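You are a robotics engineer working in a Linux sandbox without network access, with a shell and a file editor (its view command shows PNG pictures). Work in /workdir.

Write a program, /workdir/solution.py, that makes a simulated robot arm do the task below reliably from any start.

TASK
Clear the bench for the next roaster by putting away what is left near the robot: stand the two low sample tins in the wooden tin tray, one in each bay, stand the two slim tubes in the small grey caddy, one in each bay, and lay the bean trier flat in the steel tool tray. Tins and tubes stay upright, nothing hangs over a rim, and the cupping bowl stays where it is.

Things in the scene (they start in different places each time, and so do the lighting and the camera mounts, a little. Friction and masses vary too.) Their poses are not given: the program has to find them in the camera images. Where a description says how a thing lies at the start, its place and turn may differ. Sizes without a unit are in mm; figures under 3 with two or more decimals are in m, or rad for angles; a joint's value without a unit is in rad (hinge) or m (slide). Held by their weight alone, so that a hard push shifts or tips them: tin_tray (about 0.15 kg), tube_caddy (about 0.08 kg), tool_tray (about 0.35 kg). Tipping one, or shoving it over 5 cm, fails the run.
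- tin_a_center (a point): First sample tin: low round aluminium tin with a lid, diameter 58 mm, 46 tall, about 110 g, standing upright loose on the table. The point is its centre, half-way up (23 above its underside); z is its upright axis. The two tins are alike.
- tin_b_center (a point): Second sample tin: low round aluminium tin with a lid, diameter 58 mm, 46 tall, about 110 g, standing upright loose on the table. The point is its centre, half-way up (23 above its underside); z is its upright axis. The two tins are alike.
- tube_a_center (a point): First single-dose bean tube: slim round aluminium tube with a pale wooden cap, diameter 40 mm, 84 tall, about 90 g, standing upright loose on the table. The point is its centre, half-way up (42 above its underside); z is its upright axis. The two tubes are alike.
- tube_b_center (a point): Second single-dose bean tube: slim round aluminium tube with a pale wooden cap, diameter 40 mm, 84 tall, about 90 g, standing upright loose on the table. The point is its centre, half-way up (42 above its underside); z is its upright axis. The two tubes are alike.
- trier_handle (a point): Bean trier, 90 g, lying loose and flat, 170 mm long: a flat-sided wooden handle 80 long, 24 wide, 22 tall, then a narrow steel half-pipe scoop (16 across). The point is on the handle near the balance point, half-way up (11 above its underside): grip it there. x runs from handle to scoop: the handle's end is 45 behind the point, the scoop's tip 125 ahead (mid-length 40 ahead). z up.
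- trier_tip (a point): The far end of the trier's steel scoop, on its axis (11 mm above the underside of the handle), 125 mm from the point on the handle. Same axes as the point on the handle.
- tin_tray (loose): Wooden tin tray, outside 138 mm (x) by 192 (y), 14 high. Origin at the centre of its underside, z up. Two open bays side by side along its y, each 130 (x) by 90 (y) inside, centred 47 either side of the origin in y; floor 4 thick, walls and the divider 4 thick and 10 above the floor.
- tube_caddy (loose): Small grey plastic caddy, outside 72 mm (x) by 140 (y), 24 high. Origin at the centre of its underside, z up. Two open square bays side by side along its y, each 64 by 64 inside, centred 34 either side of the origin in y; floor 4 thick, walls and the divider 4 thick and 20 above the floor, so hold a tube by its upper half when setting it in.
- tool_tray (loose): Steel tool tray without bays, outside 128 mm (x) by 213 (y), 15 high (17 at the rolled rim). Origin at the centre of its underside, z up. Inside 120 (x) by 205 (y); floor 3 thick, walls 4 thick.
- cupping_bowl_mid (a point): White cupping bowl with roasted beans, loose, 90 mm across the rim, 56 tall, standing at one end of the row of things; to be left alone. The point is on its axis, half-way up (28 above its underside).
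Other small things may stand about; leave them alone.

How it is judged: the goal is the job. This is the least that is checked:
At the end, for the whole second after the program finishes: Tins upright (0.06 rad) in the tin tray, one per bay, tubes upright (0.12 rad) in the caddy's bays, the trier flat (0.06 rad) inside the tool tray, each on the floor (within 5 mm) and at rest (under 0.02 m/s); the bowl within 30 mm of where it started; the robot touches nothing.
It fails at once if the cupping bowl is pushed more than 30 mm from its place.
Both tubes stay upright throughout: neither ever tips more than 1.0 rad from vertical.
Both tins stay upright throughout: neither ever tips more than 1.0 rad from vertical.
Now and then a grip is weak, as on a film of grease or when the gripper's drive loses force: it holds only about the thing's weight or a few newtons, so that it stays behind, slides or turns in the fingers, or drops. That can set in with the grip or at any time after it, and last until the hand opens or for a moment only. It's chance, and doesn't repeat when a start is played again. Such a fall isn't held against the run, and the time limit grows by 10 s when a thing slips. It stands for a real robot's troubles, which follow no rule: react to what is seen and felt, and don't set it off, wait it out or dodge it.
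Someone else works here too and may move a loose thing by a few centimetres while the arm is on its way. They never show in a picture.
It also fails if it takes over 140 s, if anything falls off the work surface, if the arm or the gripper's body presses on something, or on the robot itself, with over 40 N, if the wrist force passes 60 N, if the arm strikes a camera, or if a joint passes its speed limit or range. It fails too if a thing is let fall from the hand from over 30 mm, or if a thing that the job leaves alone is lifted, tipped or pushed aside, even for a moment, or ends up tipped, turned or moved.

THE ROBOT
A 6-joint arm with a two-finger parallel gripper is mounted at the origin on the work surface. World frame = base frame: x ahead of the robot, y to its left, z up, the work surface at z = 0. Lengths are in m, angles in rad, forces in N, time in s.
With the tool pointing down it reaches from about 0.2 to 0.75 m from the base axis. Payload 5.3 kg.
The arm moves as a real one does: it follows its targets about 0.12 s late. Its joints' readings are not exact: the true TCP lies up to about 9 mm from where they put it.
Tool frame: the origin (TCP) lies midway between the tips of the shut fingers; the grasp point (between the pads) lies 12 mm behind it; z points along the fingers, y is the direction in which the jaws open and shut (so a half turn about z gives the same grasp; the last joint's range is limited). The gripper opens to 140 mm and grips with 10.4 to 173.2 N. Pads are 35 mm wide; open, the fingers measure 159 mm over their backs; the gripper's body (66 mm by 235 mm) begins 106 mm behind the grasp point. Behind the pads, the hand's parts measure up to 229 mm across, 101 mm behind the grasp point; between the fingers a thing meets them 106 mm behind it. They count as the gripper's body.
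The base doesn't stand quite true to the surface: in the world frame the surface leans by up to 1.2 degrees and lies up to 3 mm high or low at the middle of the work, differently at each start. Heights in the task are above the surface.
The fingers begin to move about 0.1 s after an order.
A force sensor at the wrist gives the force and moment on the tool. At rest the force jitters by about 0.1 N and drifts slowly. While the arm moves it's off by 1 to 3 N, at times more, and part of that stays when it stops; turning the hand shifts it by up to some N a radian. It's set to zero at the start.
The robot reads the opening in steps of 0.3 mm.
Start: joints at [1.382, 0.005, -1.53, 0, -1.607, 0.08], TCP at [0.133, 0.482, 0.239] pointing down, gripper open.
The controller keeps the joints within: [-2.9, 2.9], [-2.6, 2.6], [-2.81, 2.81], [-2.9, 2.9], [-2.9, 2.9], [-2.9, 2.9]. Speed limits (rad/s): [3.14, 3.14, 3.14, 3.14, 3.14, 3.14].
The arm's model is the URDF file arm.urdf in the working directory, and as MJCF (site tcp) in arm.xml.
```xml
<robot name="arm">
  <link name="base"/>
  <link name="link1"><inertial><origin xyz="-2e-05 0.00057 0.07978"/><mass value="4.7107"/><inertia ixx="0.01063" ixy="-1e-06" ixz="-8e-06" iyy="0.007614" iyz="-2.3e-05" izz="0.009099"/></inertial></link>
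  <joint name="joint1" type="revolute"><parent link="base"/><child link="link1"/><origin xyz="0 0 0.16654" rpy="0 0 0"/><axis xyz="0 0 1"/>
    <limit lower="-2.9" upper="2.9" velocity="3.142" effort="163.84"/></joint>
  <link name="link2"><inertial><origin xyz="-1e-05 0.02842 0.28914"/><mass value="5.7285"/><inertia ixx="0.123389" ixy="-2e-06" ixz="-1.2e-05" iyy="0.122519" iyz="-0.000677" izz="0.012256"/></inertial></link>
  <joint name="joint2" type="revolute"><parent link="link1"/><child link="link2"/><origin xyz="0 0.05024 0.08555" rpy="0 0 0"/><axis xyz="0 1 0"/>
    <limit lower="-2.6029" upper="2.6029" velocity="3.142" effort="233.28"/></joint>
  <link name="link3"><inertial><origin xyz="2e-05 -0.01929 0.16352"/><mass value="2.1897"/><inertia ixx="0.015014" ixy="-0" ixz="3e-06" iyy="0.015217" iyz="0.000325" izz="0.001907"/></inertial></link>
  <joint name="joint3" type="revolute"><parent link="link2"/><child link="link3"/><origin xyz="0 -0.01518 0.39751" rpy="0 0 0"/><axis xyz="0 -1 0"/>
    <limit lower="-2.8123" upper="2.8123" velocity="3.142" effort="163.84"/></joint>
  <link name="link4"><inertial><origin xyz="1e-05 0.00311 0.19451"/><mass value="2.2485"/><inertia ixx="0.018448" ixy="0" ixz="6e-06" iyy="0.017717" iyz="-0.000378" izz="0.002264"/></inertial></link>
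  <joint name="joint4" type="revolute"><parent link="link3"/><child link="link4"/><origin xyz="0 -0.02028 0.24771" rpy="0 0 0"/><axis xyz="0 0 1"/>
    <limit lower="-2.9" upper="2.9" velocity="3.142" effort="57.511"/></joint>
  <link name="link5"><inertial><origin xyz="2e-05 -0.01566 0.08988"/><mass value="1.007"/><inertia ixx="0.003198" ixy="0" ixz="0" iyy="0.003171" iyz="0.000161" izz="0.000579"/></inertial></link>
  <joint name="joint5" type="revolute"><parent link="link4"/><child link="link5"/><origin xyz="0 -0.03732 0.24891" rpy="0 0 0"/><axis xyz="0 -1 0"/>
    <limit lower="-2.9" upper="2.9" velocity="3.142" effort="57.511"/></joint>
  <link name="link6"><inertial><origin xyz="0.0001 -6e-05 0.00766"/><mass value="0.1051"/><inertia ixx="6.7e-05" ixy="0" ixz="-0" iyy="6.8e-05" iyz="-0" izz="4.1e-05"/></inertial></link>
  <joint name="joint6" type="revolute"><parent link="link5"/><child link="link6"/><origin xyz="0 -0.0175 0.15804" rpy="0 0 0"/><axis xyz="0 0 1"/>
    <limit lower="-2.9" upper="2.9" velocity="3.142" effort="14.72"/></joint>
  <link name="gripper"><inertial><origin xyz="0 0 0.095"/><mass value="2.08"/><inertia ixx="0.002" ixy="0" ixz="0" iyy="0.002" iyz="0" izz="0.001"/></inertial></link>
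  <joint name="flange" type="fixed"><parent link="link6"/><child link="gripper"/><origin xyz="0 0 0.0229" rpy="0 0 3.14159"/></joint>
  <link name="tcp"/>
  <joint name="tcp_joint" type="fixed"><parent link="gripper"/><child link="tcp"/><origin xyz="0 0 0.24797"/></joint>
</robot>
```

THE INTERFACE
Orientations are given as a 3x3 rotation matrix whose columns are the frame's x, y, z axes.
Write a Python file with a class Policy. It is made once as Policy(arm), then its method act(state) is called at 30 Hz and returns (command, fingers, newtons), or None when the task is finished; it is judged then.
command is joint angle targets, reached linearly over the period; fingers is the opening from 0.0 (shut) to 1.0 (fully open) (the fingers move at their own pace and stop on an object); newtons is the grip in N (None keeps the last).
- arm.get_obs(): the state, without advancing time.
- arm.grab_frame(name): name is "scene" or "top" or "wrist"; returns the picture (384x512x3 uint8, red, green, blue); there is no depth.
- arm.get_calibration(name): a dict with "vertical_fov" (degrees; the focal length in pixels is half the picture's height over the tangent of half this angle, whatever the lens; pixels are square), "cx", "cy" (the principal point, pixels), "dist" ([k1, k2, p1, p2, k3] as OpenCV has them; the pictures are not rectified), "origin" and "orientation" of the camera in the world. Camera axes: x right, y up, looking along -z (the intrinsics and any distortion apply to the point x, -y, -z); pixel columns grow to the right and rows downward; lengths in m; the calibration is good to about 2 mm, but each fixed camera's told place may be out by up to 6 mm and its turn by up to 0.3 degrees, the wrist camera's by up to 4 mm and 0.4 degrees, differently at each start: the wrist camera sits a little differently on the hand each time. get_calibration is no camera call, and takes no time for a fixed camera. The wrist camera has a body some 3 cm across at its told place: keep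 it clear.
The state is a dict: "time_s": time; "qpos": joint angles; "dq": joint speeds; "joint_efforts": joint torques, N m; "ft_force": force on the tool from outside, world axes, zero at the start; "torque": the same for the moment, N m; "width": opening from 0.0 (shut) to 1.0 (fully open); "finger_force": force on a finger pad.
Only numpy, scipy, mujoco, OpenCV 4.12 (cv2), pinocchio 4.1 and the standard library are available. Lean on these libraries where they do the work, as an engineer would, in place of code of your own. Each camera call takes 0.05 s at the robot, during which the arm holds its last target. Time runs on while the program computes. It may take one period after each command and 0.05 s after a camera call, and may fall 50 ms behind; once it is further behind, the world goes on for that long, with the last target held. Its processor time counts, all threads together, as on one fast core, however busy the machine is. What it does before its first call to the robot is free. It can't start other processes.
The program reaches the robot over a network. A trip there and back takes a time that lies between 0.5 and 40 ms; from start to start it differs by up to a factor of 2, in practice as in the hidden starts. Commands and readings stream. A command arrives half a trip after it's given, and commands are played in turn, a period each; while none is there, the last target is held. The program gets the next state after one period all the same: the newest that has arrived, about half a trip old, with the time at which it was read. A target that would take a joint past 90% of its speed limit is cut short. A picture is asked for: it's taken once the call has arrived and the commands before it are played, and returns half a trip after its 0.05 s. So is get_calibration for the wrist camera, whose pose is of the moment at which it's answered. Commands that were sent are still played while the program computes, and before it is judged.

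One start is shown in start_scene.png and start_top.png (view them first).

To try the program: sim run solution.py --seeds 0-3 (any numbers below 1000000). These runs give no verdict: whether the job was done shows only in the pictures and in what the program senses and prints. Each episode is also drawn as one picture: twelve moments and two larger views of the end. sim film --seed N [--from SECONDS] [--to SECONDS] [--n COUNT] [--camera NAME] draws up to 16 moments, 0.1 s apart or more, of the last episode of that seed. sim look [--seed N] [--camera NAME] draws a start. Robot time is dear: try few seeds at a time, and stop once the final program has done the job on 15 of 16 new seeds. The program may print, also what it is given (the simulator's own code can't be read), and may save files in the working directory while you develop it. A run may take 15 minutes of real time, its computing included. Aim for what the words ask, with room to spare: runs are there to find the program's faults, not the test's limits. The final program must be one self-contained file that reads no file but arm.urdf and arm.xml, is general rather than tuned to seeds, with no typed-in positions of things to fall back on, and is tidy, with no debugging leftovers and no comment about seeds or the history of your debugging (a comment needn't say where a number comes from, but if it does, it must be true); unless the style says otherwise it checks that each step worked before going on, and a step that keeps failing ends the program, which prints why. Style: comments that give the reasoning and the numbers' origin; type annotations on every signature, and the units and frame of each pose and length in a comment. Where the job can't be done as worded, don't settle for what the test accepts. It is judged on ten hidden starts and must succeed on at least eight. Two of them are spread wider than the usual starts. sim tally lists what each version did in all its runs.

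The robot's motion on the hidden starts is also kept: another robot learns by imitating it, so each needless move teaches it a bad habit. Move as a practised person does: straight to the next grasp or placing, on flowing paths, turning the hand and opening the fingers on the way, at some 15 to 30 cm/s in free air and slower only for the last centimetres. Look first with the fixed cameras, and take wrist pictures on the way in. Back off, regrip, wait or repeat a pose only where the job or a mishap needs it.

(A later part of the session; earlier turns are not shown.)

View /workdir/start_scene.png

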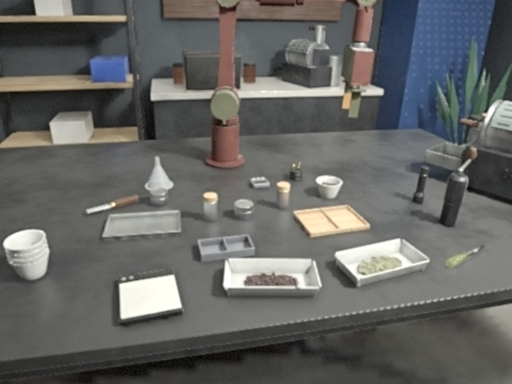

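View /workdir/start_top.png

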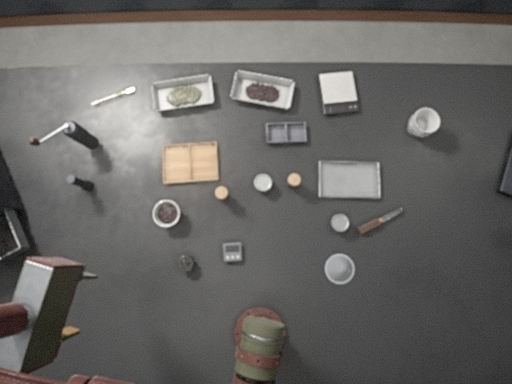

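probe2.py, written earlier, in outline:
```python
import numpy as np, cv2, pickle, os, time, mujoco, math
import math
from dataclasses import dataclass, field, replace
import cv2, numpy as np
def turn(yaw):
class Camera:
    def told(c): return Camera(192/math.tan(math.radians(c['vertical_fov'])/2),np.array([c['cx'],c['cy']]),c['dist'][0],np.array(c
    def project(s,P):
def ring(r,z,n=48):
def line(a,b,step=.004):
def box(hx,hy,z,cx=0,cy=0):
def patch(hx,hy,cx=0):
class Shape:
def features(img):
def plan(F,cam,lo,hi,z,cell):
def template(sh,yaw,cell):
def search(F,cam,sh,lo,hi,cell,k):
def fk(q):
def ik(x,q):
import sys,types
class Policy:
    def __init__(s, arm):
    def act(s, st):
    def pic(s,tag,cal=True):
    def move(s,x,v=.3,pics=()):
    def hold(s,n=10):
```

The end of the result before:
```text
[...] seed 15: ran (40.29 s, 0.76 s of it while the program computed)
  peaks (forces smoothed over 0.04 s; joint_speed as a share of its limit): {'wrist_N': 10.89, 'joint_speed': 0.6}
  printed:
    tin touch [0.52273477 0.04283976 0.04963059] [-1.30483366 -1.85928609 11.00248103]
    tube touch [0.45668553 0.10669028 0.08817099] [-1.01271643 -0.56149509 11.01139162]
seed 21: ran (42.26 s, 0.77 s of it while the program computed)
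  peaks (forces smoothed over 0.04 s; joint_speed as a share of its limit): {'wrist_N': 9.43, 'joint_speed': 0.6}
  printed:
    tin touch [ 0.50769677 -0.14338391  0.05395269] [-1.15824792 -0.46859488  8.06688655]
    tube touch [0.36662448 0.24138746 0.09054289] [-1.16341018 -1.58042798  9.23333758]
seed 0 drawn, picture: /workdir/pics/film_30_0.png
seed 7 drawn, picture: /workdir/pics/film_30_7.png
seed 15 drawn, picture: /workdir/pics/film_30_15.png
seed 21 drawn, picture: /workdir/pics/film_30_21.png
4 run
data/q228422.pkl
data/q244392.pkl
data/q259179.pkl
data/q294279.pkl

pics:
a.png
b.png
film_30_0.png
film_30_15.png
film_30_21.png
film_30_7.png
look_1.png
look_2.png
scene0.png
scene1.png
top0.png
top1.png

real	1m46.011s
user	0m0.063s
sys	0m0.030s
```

```bash
cd /workdir; cat > t2.py <<'E'
import pickle,cv2,numpy as np,glob
np.set_printoptions(precision=4,suppress=True,linewidth=200)
from probe2 import fk
for j,fn in enumerate(sorted(glob.glob('data/q*'))):
    d=pickle.load(open(fn,'rb')); P=d['pics']
    ims=[p['im'][...,::-1] for p in P[1:]]; ims+=[ims[0]*0]*(20-len(ims))
    cv2.imwrite(f'pics/w{j}.png',np.vstack([np.hstack(ims[i:i+4]) for i in range(0,20,4)]))
    L=d['log']
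    for p in P:
        if p['tag']=='moving' and j<2:
            print('pic',p['before']['time_s'],p['after']['time_s'])
            for st,q,x in L[p['i']-3:p['i']+9]: print('  %.3f'%st['time_s'],fk(st['qpos'])[0],x[:3],st['dq'][0].round(3),st['ft_force'])
    if j==0:
        i=[p['i'] for p in P if p['tag']=='shut'][0]
        for st,q,x in L[i-25:i+85]: print('  %.3f'%st['time_s'],fk(st['qpos'])[0],x[:3],st['ft_force'],'%.3f %.1f'%(st['width'],st['finger_force']))
E
python t2.py
```

View /workdir/pics/w0.png

View /workdir/pics/film_30_0.png

```text
pic 17.8583 17.9083
  17.758 [ 0.4331 -0.297   0.1591] [ 0.435  -0.2709  0.16  ] 0.285 [-0.3012 -1.89   -0.4564]
  17.792 [ 0.4329 -0.291   0.1592] [ 0.435  -0.2641  0.16  ] 0.303 [-0.0037 -1.8104 -1.3002]
  17.825 [ 0.4328 -0.2848  0.1593] [ 0.435  -0.2572  0.16  ] 0.318 [ 0.3574 -3.2221 -2.0407]
  17.858 [ 0.4327 -0.2784  0.1595] [ 0.435  -0.2501  0.16  ] 0.332 [-1.5126 -2.9319 -1.593 ]
  17.942 [ 0.4325 -0.2634  0.1599] [ 0.435  -0.2428  0.16  ] 0.227 [0.0785 2.143  0.3255]
  17.975 [ 0.433  -0.2596  0.16  ] [ 0.435  -0.2354  0.16  ] 0.226 [ 0.5156 -3.9569  0.0855]
  18.008 [ 0.4335 -0.2553  0.16  ] [ 0.435  -0.2279  0.16  ] 0.273 [ 1.0453 -5.0138  1.5667]
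  18.042 [ 0.4338 -0.2499  0.16  ] [ 0.435  -0.2202  0.16  ] 0.325 [ 0.9339 -4.939   0.8458]
  18.075 [ 0.4339 -0.2436  0.16  ] [ 0.435  -0.2125  0.16  ] 0.364 [ 0.3315 -3.1519  0.4197]
  18.108 [ 0.4339 -0.2367  0.16  ] [ 0.435  -0.2047  0.16  ] 0.392 [-0.8837 -2.4488 -1.1784]
  18.142 [ 0.4339 -0.2295  0.16  ] [ 0.435  -0.1968  0.16  ] 0.414 [-1.9667 -1.6816 -1.7408]
  18.175 [ 0.434 -0.222  0.16 ] [ 0.435  -0.1889  0.16  ] 0.43 [-0.2541 -2.3968 -0.9723]
pic 18.5083 18.5583
  18.408 [ 0.4349 -0.1678  0.1602] [ 0.435  -0.1346  0.16  ] 0.484 [ 0.0219 -1.0226  1.0182]
  18.442 [ 0.435  -0.1601  0.1602] [ 0.435  -0.1272  0.16  ] 0.487 [-0.8073 -2.5798  0.8449]
  18.475 [ 0.4352 -0.1524  0.1602] [ 0.435  -0.1199  0.16  ] 0.486 [-2.575  -1.7271  0.5928]
  18.508 [ 0.4354 -0.1448  0.1602] [ 0.435  -0.1128  0.16  ] 0.486 [-0.141  -2.3863  1.674 ]
  18.592 [ 0.4358 -0.1281  0.1603] [ 0.435  -0.1059  0.16  ] 0.306 [-0.3978  1.0799 -0.9632]
  18.625 [ 0.4359 -0.1237  0.1604] [ 0.435  -0.0991  0.16  ] 0.293 [ 0.0957 -3.3894 -0.9829]
  18.658 [ 0.436  -0.1189  0.1603] [ 0.435  -0.0926  0.16  ] 0.339 [ 0.8731 -2.9263 -1.218 ]
  18.692 [ 0.4361 -0.1134  0.1603] [ 0.435  -0.0864  0.16  ] 0.381 [-0.8772 -2.5232 -0.8553]
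  18.725 [ 0.4363 -0.1075  0.1603] [ 0.435  -0.0804  0.16  ] 0.407 [-1.5811 -2.8318  0.1089]
  18.758 [ 0.4364 -0.1013  0.1602] [ 0.435  -0.0747  0.16  ] 0.416 [-0.1425 -3.0453 -0.7037]
  18.792 [ 0.4366 -0.0951  0.1602] [ 0.435  -0.0693  0.16  ] 0.417 [-0.3286 -1.4393  0.028 ]
  18.825 [ 0.4367 -0.0889  0.1602] [ 0.435  -0.0642  0.16  ] 0.408 [ 0.6118 -1.2318  2.5893]
pic 20.1583 20.2083
  20.058 [ 0.4311 -0.1315  0.1599] [ 0.435  -0.1653  0.16  ] -0.48 [-0.8192 -1.0997 -0.1297]
  20.092 [ 0.4309 -0.1388  0.1599] [ 0.435  -0.1732  0.16  ] -0.485 [-1.5513 -0.7523  1.3511]
  20.125 [ 0.4308 -0.1463  0.1599] [ 0.435  -0.1811  0.16  ] -0.486 [-1.9012 -0.3465  0.5331]
  20.158 [ 0.4306 -0.1539  0.16  ] [ 0.435  -0.1889  0.16  ] -0.486 [ 0.5527 -0.371   2.3632]
  20.242 [ 0.4302 -0.1711  0.16  ] [ 0.435  -0.1968  0.16  ] -0.31 [-0.9471 -4.247   0.9115]
  20.275 [ 0.43   -0.1757  0.1599] [ 0.435  -0.2047  0.16  ] -0.301 [-0.6734  0.435   0.1899]
  20.308 [ 0.43   -0.1809  0.16  ] [ 0.435  -0.2125  0.16  ] -0.346 [-1.9469  0.2453  0.561 ]
  20.342 [ 0.43   -0.1869  0.16  ] [ 0.435  -0.2202  0.16  ] -0.39 [-1.675  -0.5553  0.5381]
  20.375 [ 0.43   -0.1936  0.1601] [ 0.435  -0.2279  0.16  ] -0.419 [-0.8305 -0.2786 -0.7751]
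  20.408 [ 0.43   -0.2007  0.1602] [ 0.435  -0.2354  0.16  ] -0.433 [-1.1805  0.3254 -1.0069]
  20.442 [ 0.4299 -0.2081  0.1602] [ 0.435  -0.2428  0.16  ] -0.437 [-1.3934 -1.7978 -0.6996]
  20.475 [ 0.4299 -0.2156  0.1602] [ 0.435  -0.2501  0.16  ] -0.434 [-2.5545 -2.3887  0.0493]
  4.250 [0.3885 0.2789 0.1027] [0.39 0.28 0.11] [-0.08   -1.6572 -0.5618] 0.600 0.0
  4.283 [0.3886 0.2789 0.1036] [0.39 0.28 0.11] [ 0.0891 -1.3657 -0.0737] 0.600 0.0
  4.317 [0.3887 0.279  0.1043] [0.39 0.28 0.11] [-0.0497 -1.269  -0.173 ] 0.600 0.0
  4.350 [0.3888 0.2791 0.1051] [0.39 0.28 0.11] [-0.0467 -1.127   0.091 ] 0.600 0.0
  4.383 [0.3889 0.2793 0.1058] [0.39 0.28 0.11] [ 0.5267 -1.0308 -0.1081] 0.576 0.0
  4.417 [0.3891 0.2794 0.1064] [0.39 0.28 0.11] [ 0.591  -1.5214  0.2064] 0.527 0.0
  4.450 [0.3892 0.2795 0.1069] [0.39 0.28 0.11] [ 0.6245 -0.5887 -0.4793] 0.468 0.0
  4.483 [0.3893 0.2796 0.1074] [0.39 0.28 0.11] [ 0.461  -0.9476 -0.5472] 0.402 0.0
  4.517 [0.3895 0.2797 0.1078] [0.39 0.28 0.11] [-0.0192 -1.056  -0.0064] 0.334 0.0
  4.550 [0.3896 0.2798 0.1082] [0.39 0.28 0.11] [ 0.3849 -0.8002  0.0274] 0.263 0.0
  4.583 [0.3896 0.2798 0.1085] [0.39 0.28 0.11] [ 0.0627 -0.7683 -0.113 ] 0.193 0.0
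  4.617 [0.3897 0.2799 0.1088] [0.39 0.28 0.11] [-0.0518 -0.8372 -0.2958] 0.122 0.0
  4.650 [0.3898 0.2799 0.109 ] [0.39 0.28 0.11] [ 0.0252 -0.7701 -0.1536] 0.061 0.0
  4.683 [0.3898 0.28   0.1092] [0.39 0.28 0.11] [ 0.4417 -0.8154 -0.1517] 0.031 0.0
  4.717 [0.3898 0.28   0.1094] [0.39 0.28 0.11] [ 0.2704 -0.7279  0.1762] 0.014 0.0
  4.750 [0.3899 0.28   0.1095] [0.39 0.28 0.11] [ 0.2204 -0.72   -0.0548] 0.007 0.0
  4.783 [0.3899 0.2801 0.1096] [0.39 0.28 0.11] [ 0.1326 -0.7455 -0.0801] 0.005 0.0
  4.817 [0.3899 0.2801 0.1097] [0.39 0.28 0.11] [-0.0908 -0.8161  0.1466] 0.002 0.0
  4.850 [0.3899 0.2801 0.1098] [0.39 0.28 0.11] [ 0.1636 -0.7855  0.0572] 0.002 0.0
  4.883 [0.3899 0.2801 0.1099] [0.39 0.28 0.11] [ 0.1459 -0.8692  0.1235] 0.002 0.0
  4.917 [0.3899 0.2801 0.1099] [0.39 0.28 0.11] [ 0.0516 -1.0452  0.1668] 0.002 0.0
  4.950 [0.3899 0.2801 0.1099] [0.39 0.28 0.11] [ 0.267  -0.8303  0.0295] 0.002 0.0
  4.983 [0.3899 0.2801 0.11  ] [0.39 0.28 0.11] [ 0.2075 -0.8288  0.2892] 0.002 0.0
  5.017 [0.3899 0.2801 0.11  ] [0.39 0.28 0.11] [ 0.1968 -0.9367  0.2277] 0.002 0.0
  5.050 [0.3899 0.2801 0.11  ] [0.39 0.28 0.11] [ 0.1389 -0.8023  0.1627] 0.002 0.0
  5.083 [0.3899 0.2801 0.11  ] [0.39   0.28   0.1091] [ 0.1964 -0.8208  0.1437] 0.002 0.0
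  5.167 [0.3899 0.2801 0.11  ] [0.39   0.28   0.1064] [ 0.1719 -0.9168  0.1331] 0.002 0.0
  5.200 [0.3899 0.2801 0.11  ] [0.39   0.28   0.1025] [ 0.1093 -0.9015  0.2076] 0.002 0.0
  5.233 [0.3899 0.2801 0.11  ] [0.39   0.28   0.0976] [ 0.1517 -0.8351  0.1498] 0.002 0.0
  5.267 [0.3899 0.2801 0.11  ] [0.39   0.28   0.0919] [ 0.2601 -0.8964  0.2686] 0.002 0.0
  5.300 [0.3901 0.2802 0.1096] [0.39  0.28  0.086] [-0.7914 -2.3339  3.0625] 0.002 0.0
  5.333 [0.3908 0.2808 0.1077] [0.39   0.28   0.0801] [-0.8346 -1.6651  2.7924] 0.002 0.0
  5.367 [0.3915 0.2815 0.1044] [0.39   0.28   0.0744] [ 0.9468 -1.7379  2.6611] 0.002 0.0
  5.400 [0.3919 0.2818 0.0996] [0.39   0.28   0.0695] [ 1.179  -1.119   0.4263] 0.002 0.0
  5.433 [0.392  0.2818 0.0942] [0.39   0.28   0.0656] [ 0.1883 -0.7187  0.2887] 0.002 0.0
  5.467 [0.3918 0.2817 0.0886] [0.39   0.28   0.0629] [ 1.179  -0.3533 -0.2267] 0.002 0.0
  5.500 [0.3917 0.2816 0.0833] [0.39  0.28  0.062] [ 0.2178 -0.5433 -0.3837] 0.002 0.0
  5.533 [0.3916 0.2815 0.0784] [0.39  0.28  0.062] [-0.3215 -0.4997  0.3285] 0.002 0.0
  5.567 [0.3915 0.2814 0.0741] [0.39  0.28  0.062] [ 0.4702 -0.1671 -2.8315] 0.002 0.0
  5.600 [0.3913 0.2812 0.0708] [0.39  0.28  0.062] [ 0.3748 -1.004  -3.4264] 0.002 0.0
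  5.633 [0.391  0.2811 0.0685] [0.39  0.28  0.062] [ 0.0769 -1.2599 -2.1977] 0.002 0.0
  5.667 [0.3909 0.2809 0.067 ] [0.39  0.28  0.062] [ 0.5387 -1.7826 -1.5246] 0.002 0.0
  5.700 [0.3908 0.2808 0.066 ] [0.39  0.28  0.062] [ 0.6704 -1.5025 -1.2691] 0.002 0.0
  5.733 [0.3908 0.2808 0.0653] [0.39  0.28  0.062] [ 0.1972 -0.9669  0.1178] 0.002 0.0
  5.767 [0.3907 0.2807 0.0648] [0.39  0.28  0.062] [-0.1525 -1.1721  0.2832] 0.002 0.0
  5.800 [0.3906 0.2807 0.0644] [0.39  0.28  0.062] [-0.0635 -0.9943  0.1578] 0.002 0.0
  5.833 [0.3905 0.2806 0.064 ] [0.39  0.28  0.062] [-0.1122 -1.2554  0.2778] 0.002 0.0
  5.867 [0.3905 0.2805 0.0637] [0.39   0.28   0.0617] [ 0.1858 -0.8685  0.331 ] 0.002 0.0
  5.900 [0.3904 0.2805 0.0634] [0.39   0.28   0.0613] [ 0.1464 -0.905   0.0954] 0.002 0.0
  5.933 [0.3903 0.2804 0.0631] [0.39  0.28  0.061] [-0.0793 -1.2286 -0.1368] 0.002 0.0
  5.967 [0.3903 0.2804 0.0628] [0.39   0.28   0.0607] [-0.0099 -1.1404  0.2839] 0.002 0.0
  6.000 [0.3902 0.2803 0.0624] [0.39   0.28   0.0603] [ 0.2709 -1.1104  0.1813] 0.002 0.0
  6.033 [0.3901 0.2803 0.062 ] [0.39 0.28 0.06] [ 0.1926 -1.0741  0.3519] 0.002 0.0
  6.067 [0.3901 0.2802 0.0615] [0.39   0.28   0.0597] [ 0.071  -0.9037 -0.0121] 0.002 0.0
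  6.100 [0.39   0.2802 0.0611] [0.39   0.28   0.0593] [-0.114  -1.2853  0.4176] 0.002 0.0
  6.133 [0.39   0.2802 0.0607] [0.39  0.28  0.059] [-0.0184 -1.0196  0.1586] 0.002 0.0
  6.167 [0.39   0.2801 0.0603] [0.39   0.28   0.0587] [ 0.2562 -0.8123  0.1661] 0.002 0.0
  6.200 [0.3899 0.2801 0.0599] [0.39   0.28   0.0583] [ 0.2346 -0.6262  0.1919] 0.002 0.0
  6.233 [0.3899 0.2801 0.0595] [0.39  0.28  0.058] [-0.2451 -0.5387  0.2686] 0.002 0.0
  6.267 [0.3899 0.2801 0.0591] [0.39   0.28   0.0577] [ 0.0367 -0.8144  0.5083] 0.002 0.0
  6.300 [0.3899 0.2801 0.0588] [0.39   0.28   0.0573] [-0.3956 -1.0973  0.4147] 0.002 0.0
  6.333 [0.3899 0.2801 0.0584] [0.39  0.28  0.057] [-0.0562 -0.8946  0.365 ] 0.002 0.0
  6.367 [0.3899 0.2801 0.0581] [0.39   0.28   0.0567] [ 0.1487 -0.7568  0.2582] 0.002 0.0
  6.400 [0.3899 0.2801 0.0577] [0.39   0.28   0.0563] [ 0.215  -0.9715  0.1663] 0.002 0.0
  6.433 [0.3899 0.2801 0.0574] [0.39  0.28  0.056] [ 0.2828 -0.7829  0.5177] 0.002 0.0
  6.467 [0.3899 0.2801 0.0571] [0.39   0.28   0.0557] [ 0.1451 -0.8392  0.5117] 0.002 0.0
  6.500 [0.3899 0.2801 0.0567] [0.39   0.28   0.0553] [ 0.0069 -0.9758  0.6537] 0.002 0.0
  6.533 [0.3899 0.2801 0.0564] [0.39  0.28  0.055] [-0.2817 -1.1025  1.7059] 0.002 0.9
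  6.567 [0.39   0.2801 0.0563] [0.39  0.28  0.055] [-1.6203 -1.9478  8.4496] 0.002 4.1
  6.600 [0.39   0.2801 0.0563] [0.39  0.28  0.055] [-1.6937 -2.6327 10.6092] 0.002 5.0
  6.633 [0.3901 0.2802 0.0563] [0.39  0.28  0.055] [-1.5637 -2.7311 12.2707] 0.002 5.7
  6.667 [0.3902 0.2803 0.0563] [0.39  0.28  0.055] [-2.2532 -2.0696 12.4224] 0.002 5.9
  6.700 [0.3904 0.2803 0.0563] [0.39  0.28  0.055] [-2.2869 -1.8047 12.0839] 0.002 5.8
  6.733 [0.3905 0.2803 0.0563] [0.39  0.28  0.055] [-2.3622 -1.7912 11.9857] 0.002 5.8
  6.767 [0.3905 0.2803 0.0563] [0.39  0.28  0.055] [-2.2118 -1.5564 11.893 ] 0.002 5.8
  6.800 [0.3906 0.2803 0.0563] [0.39  0.28  0.055] [-2.3317 -1.5062 11.8448] 0.002 5.8
  6.833 [0.3906 0.2803 0.0563] [0.39  0.28  0.055] [-2.225  -1.405  11.7153] 0.002 5.7
  6.867 [0.3906 0.2803 0.0563] [0.39  0.28  0.055] [-2.3966 -1.2506 11.8309] 0.002 5.7
  6.900 [0.3906 0.2803 0.0563] [0.39   0.28   0.0562] [-2.3048 -1.3666 11.7231] 0.002 5.7
  6.933 [0.3906 0.2803 0.0563] [0.39   0.28   0.0595] [-2.2062 -1.3574 11.7438] 0.002 5.7
  6.967 [0.3906 0.2804 0.0563] [0.39   0.28   0.0647] [-2.2289 -1.1974 11.8292] 0.002 5.7
  7.000 [0.3906 0.2803 0.0563] [0.39   0.28   0.0714] [-2.3199 -1.3002 11.7613] 0.002 5.7
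  7.033 [0.3906 0.2803 0.0563] [0.39   0.28   0.0794] [-2.0708 -0.8993 11.4808] 0.002 5.7
  7.067 [0.3902 0.28   0.0567] [0.39   0.28   0.0882] [ 1.0461 -0.3949 -2.8661] 0.002 0.0
  7.100 [0.389  0.279  0.0589] [0.39   0.28   0.0977] [-0.6503 -0.9046 -3.8885] 0.002 0.0
  7.133 [0.388  0.2781 0.0634] [0.39   0.28   0.1075] [-1.9335 -1.6253 -3.6878] 0.002 0.0
  7.167 [0.3876 0.2778 0.0697] [0.39   0.28   0.1173] [-0.5592 -1.9585 -3.429 ] 0.002 0.0
  7.200 [0.3877 0.2778 0.0775] [0.39   0.28   0.1268] [-0.4901 -2.1964 -1.5859] 0.002 0.0
  7.233 [0.3879 0.278  0.0862] [0.39   0.28   0.1356] [-1.2419 -1.6357  0.5114] 0.002 0.0
  7.267 [0.3882 0.2783 0.0954] [0.39   0.28   0.1436] [ 1.2604 -0.8656  0.4269] 0.002 0.0
  7.300 [0.3885 0.2786 0.1049] [0.39   0.28   0.1503] [ 1.0134 -1.3119  1.8186] 0.002 0.0
  7.333 [0.3888 0.2788 0.1142] [0.39   0.28   0.1555] [ 1.4742 -0.1106 -0.0271] 0.002 0.0
  7.367 [0.3891 0.2791 0.123 ] [0.39   0.28   0.1588] [0.9186 0.125  0.9145] 0.002 0.0
  7.400 [0.3894 0.2793 0.131 ] [0.39 0.28 0.16] [ 0.4097 -1.1741  0.0153] 0.002 0.0
  7.433 [0.3896 0.2795 0.1379] [0.39   0.2798 0.16  ] [-0.4966 -2.1195  2.2102] 0.002 0.0
  7.467 [0.3898 0.2796 0.1434] [0.3901 0.2791 0.16  ] [ 0.8742 -1.607   2.3744] 0.002 0.0
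  7.500 [0.3898 0.2796 0.1473] [0.3902 0.278  0.16  ] [-0.3837 -0.8594  2.164 ] 0.002 0.0
  7.533 [0.3897 0.2794 0.1501] [0.3903 0.2765 0.16  ] [-0.2314 -0.5701  1.9868] 0.002 0.0
  7.567 [0.3896 0.279  0.1519] [0.3905 0.2745 0.16  ] [ 0.3077 -0.4915  1.6282] 0.028 0.0
  7.600 [0.3896 0.2782 0.1531] [0.3908 0.2722 0.16  ] [0.4522 0.5065 0.9749] 0.075 0.0
  7.633 [0.3896 0.2771 0.1541] [0.391  0.2694 0.16  ] [ 0.0921 -0.1169 -1.1694] 0.136 0.0
  7.667 [0.3901 0.2759 0.1553] [0.3913 0.2663 0.16  ] [-0.0558  0.5014 -1.177 ] 0.200 0.0
  7.700 [0.3908 0.2747 0.1567] [0.3917 0.2629 0.16  ] [ 0.2859  0.0533 -0.417 ] 0.270 0.0
  7.733 [0.3919 0.2731 0.1584] [0.392 0.259 0.16 ] [ 0.9164 -0.0492 -0.3046] 0.339 0.0
  7.767 [0.3929 0.2711 0.1598] [0.3924 0.2549 0.16  ] [1.2821 0.2063 0.8146] 0.409 0.0
  7.800 [0.3936 0.2685 0.1607] [0.3929 0.2504 0.16  ] [0.78   0.6156 1.2803] 0.480 0.0
  7.833 [0.3939 0.2651 0.1612] [0.3933 0.2456 0.16  ] [ 0.9287  0.0722 -0.7238] 0.541 0.0
  7.867 [0.3942 0.2612 0.1613] [0.3938 0.2404 0.16  ] [1.2709 0.8833 1.2131] 0.569 0.0
  7.900 [0.3943 0.2569 0.1613] [0.3944 0.235  0.16  ] [ 0.3097  0.2183 -0.036 ] 0.586 0.0
  7.933 [0.3945 0.2523 0.1613] [0.3949 0.2293 0.16  ] [ 0.1158 -0.3643 -0.8121] 0.593 0.0
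pic 17.9333 17.9833
  17.833 [ 0.4584 -0.0065  0.1621] [0.456  0.0201 0.16  ] 0.362 [ 0.9611 -2.0857 -1.0728]
  17.867 [ 0.4584 -0.0008  0.1621] [0.456  0.0269 0.16  ] 0.381 [-1.2015 -0.3744 -0.8709]
  17.900 [0.4584 0.0051 0.1621] [0.456  0.0338 0.16  ] 0.397 [ 0.1898 -1.3221  0.551 ]
  17.933 [0.4583 0.0113 0.1621] [0.456  0.0409 0.16  ] 0.413 [-0.0571 -1.1944  1.0686]
  18.017 [0.4577 0.0259 0.1621] [0.456  0.0482 0.16  ] 0.277 [0.2051 1.7525 1.6494]
  18.050 [0.4574 0.0299 0.1621] [0.456  0.0556 0.16  ] 0.278 [-0.2241 -1.9387  1.5438]
  18.083 [0.4571 0.0345 0.1621] [0.456  0.0631 0.16  ] 0.332 [-0.7736 -2.9682  0.7273]
  18.117 [0.4567 0.04   0.1621] [0.456  0.0708 0.16  ] 0.386 [ 0.6308 -3.4967  0.2122]
  18.150 [0.4561 0.0463 0.1621] [0.456  0.0785 0.16  ] 0.426 [-1.2482 -2.8005 -1.354 ]
  18.183 [0.4558 0.053  0.1622] [0.456  0.0863 0.16  ] 0.451 [ 0.2601 -3.266  -1.7047]
  18.217 [0.4556 0.0602 0.1624] [0.456  0.0942 0.16  ] 0.469 [ 1.6369 -2.4524 -0.3652]
  18.250 [0.4555 0.0676 0.1625] [0.456  0.1021 0.16  ] 0.478 [ 1.0556 -3.3992 -1.3783]
pic 18.5833 18.6333
  18.483 [0.4549 0.1218 0.163 ] [0.456  0.1564 0.16  ] 0.47 [ 1.6948 -1.4147  0.0356]
  18.517 [0.4549 0.1296 0.163 ] [0.456  0.1638 0.16  ] 0.461 [ 2.0616 -2.5732 -2.2443]
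  18.550 [0.4548 0.1373 0.163 ] [0.456  0.1711 0.16  ] 0.452 [-0.1149 -1.6843 -1.2844]
  18.583 [0.4547 0.1449 0.1631] [0.456  0.1782 0.16  ] 0.441 [-1.3301 -1.5824 -1.2479]
  18.667 [0.4546 0.1616 0.1631] [0.456  0.1851 0.16  ] 0.271 [1.0712 2.2798 0.9013]
  18.700 [0.4545 0.166  0.163 ] [0.456  0.1919 0.16  ] 0.257 [ 1.4595 -2.0769  0.4388]
  18.733 [0.4545 0.1708 0.1629] [0.456  0.1984 0.16  ] 0.288 [ 1.0442 -2.7662  0.6261]
  18.767 [0.4546 0.1763 0.1627] [0.456  0.2046 0.16  ] 0.318 [ 0.5673 -2.7806 -0.5586]
  18.800 [0.4546 0.1823 0.1625] [0.456  0.2106 0.16  ] 0.334 [-0.2789 -1.0041  0.1278]
  18.833 [0.4547 0.1885 0.1625] [0.456  0.2163 0.16  ] 0.338 [-0.5644 -0.4756  0.1122]
  18.867 [0.4547 0.1947 0.1624] [0.456  0.2217 0.16  ] 0.334 [-1.6827 -0.5903 -0.1348]
  18.900 [0.4547 0.2008 0.1624] [0.456  0.2268 0.16  ] 0.322 [-0.9148  1.8856  0.1332]
pic 20.2333 20.2917
  20.133 [0.4566 0.1581 0.1601] [0.456  0.1257 0.16  ] -0.425 [1.0217 0.1364 0.4392]
  20.167 [0.4567 0.1507 0.1601] [0.456  0.1178 0.16  ] -0.435 [ 0.7569 -1.2836  1.1453]
  20.200 [0.4568 0.1431 0.1602] [0.456  0.1099 0.16  ] -0.445 [-0.2714 -0.9663 -0.1713]
  20.233 [0.4569 0.1354 0.1602] [0.456  0.1021 0.16  ] -0.456 [ 1.8586 -1.8469  0.6249]
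  20.325 [0.457  0.1169 0.1602] [0.456  0.0942 0.16  ] -0.267 [ 0.992  -3.0556  1.1205]
  20.358 [0.457  0.1127 0.1602] [0.456  0.0863 0.16  ] -0.27 [ 0.2815  1.6891 -0.1397]
  20.392 [0.4571 0.1077 0.1602] [0.456  0.0785 0.16  ] -0.332 [ 0.906   1.9463 -0.527 ]
  20.425 [0.4571 0.1018 0.1602] [0.456  0.0708 0.16  ] -0.39 [ 0.6009  1.233  -0.6567]
  20.458 [0.4572 0.0951 0.1602] [0.456  0.0631 0.16  ] -0.433 [ 0.2236  0.8629 -1.1817]
  20.492 [0.4573 0.0879 0.1602] [0.456  0.0556 0.16  ] -0.458 [0.5363 0.4664 1.6536]
  20.525 [0.4574 0.0805 0.1602] [0.456  0.0482 0.16  ] -0.474 [0.4317 0.133  1.3284]
  20.558 [0.4575 0.0729 0.1602] [0.456  0.0409 0.16  ] -0.479 [-0.3712 -2.0775  1.5452]
```

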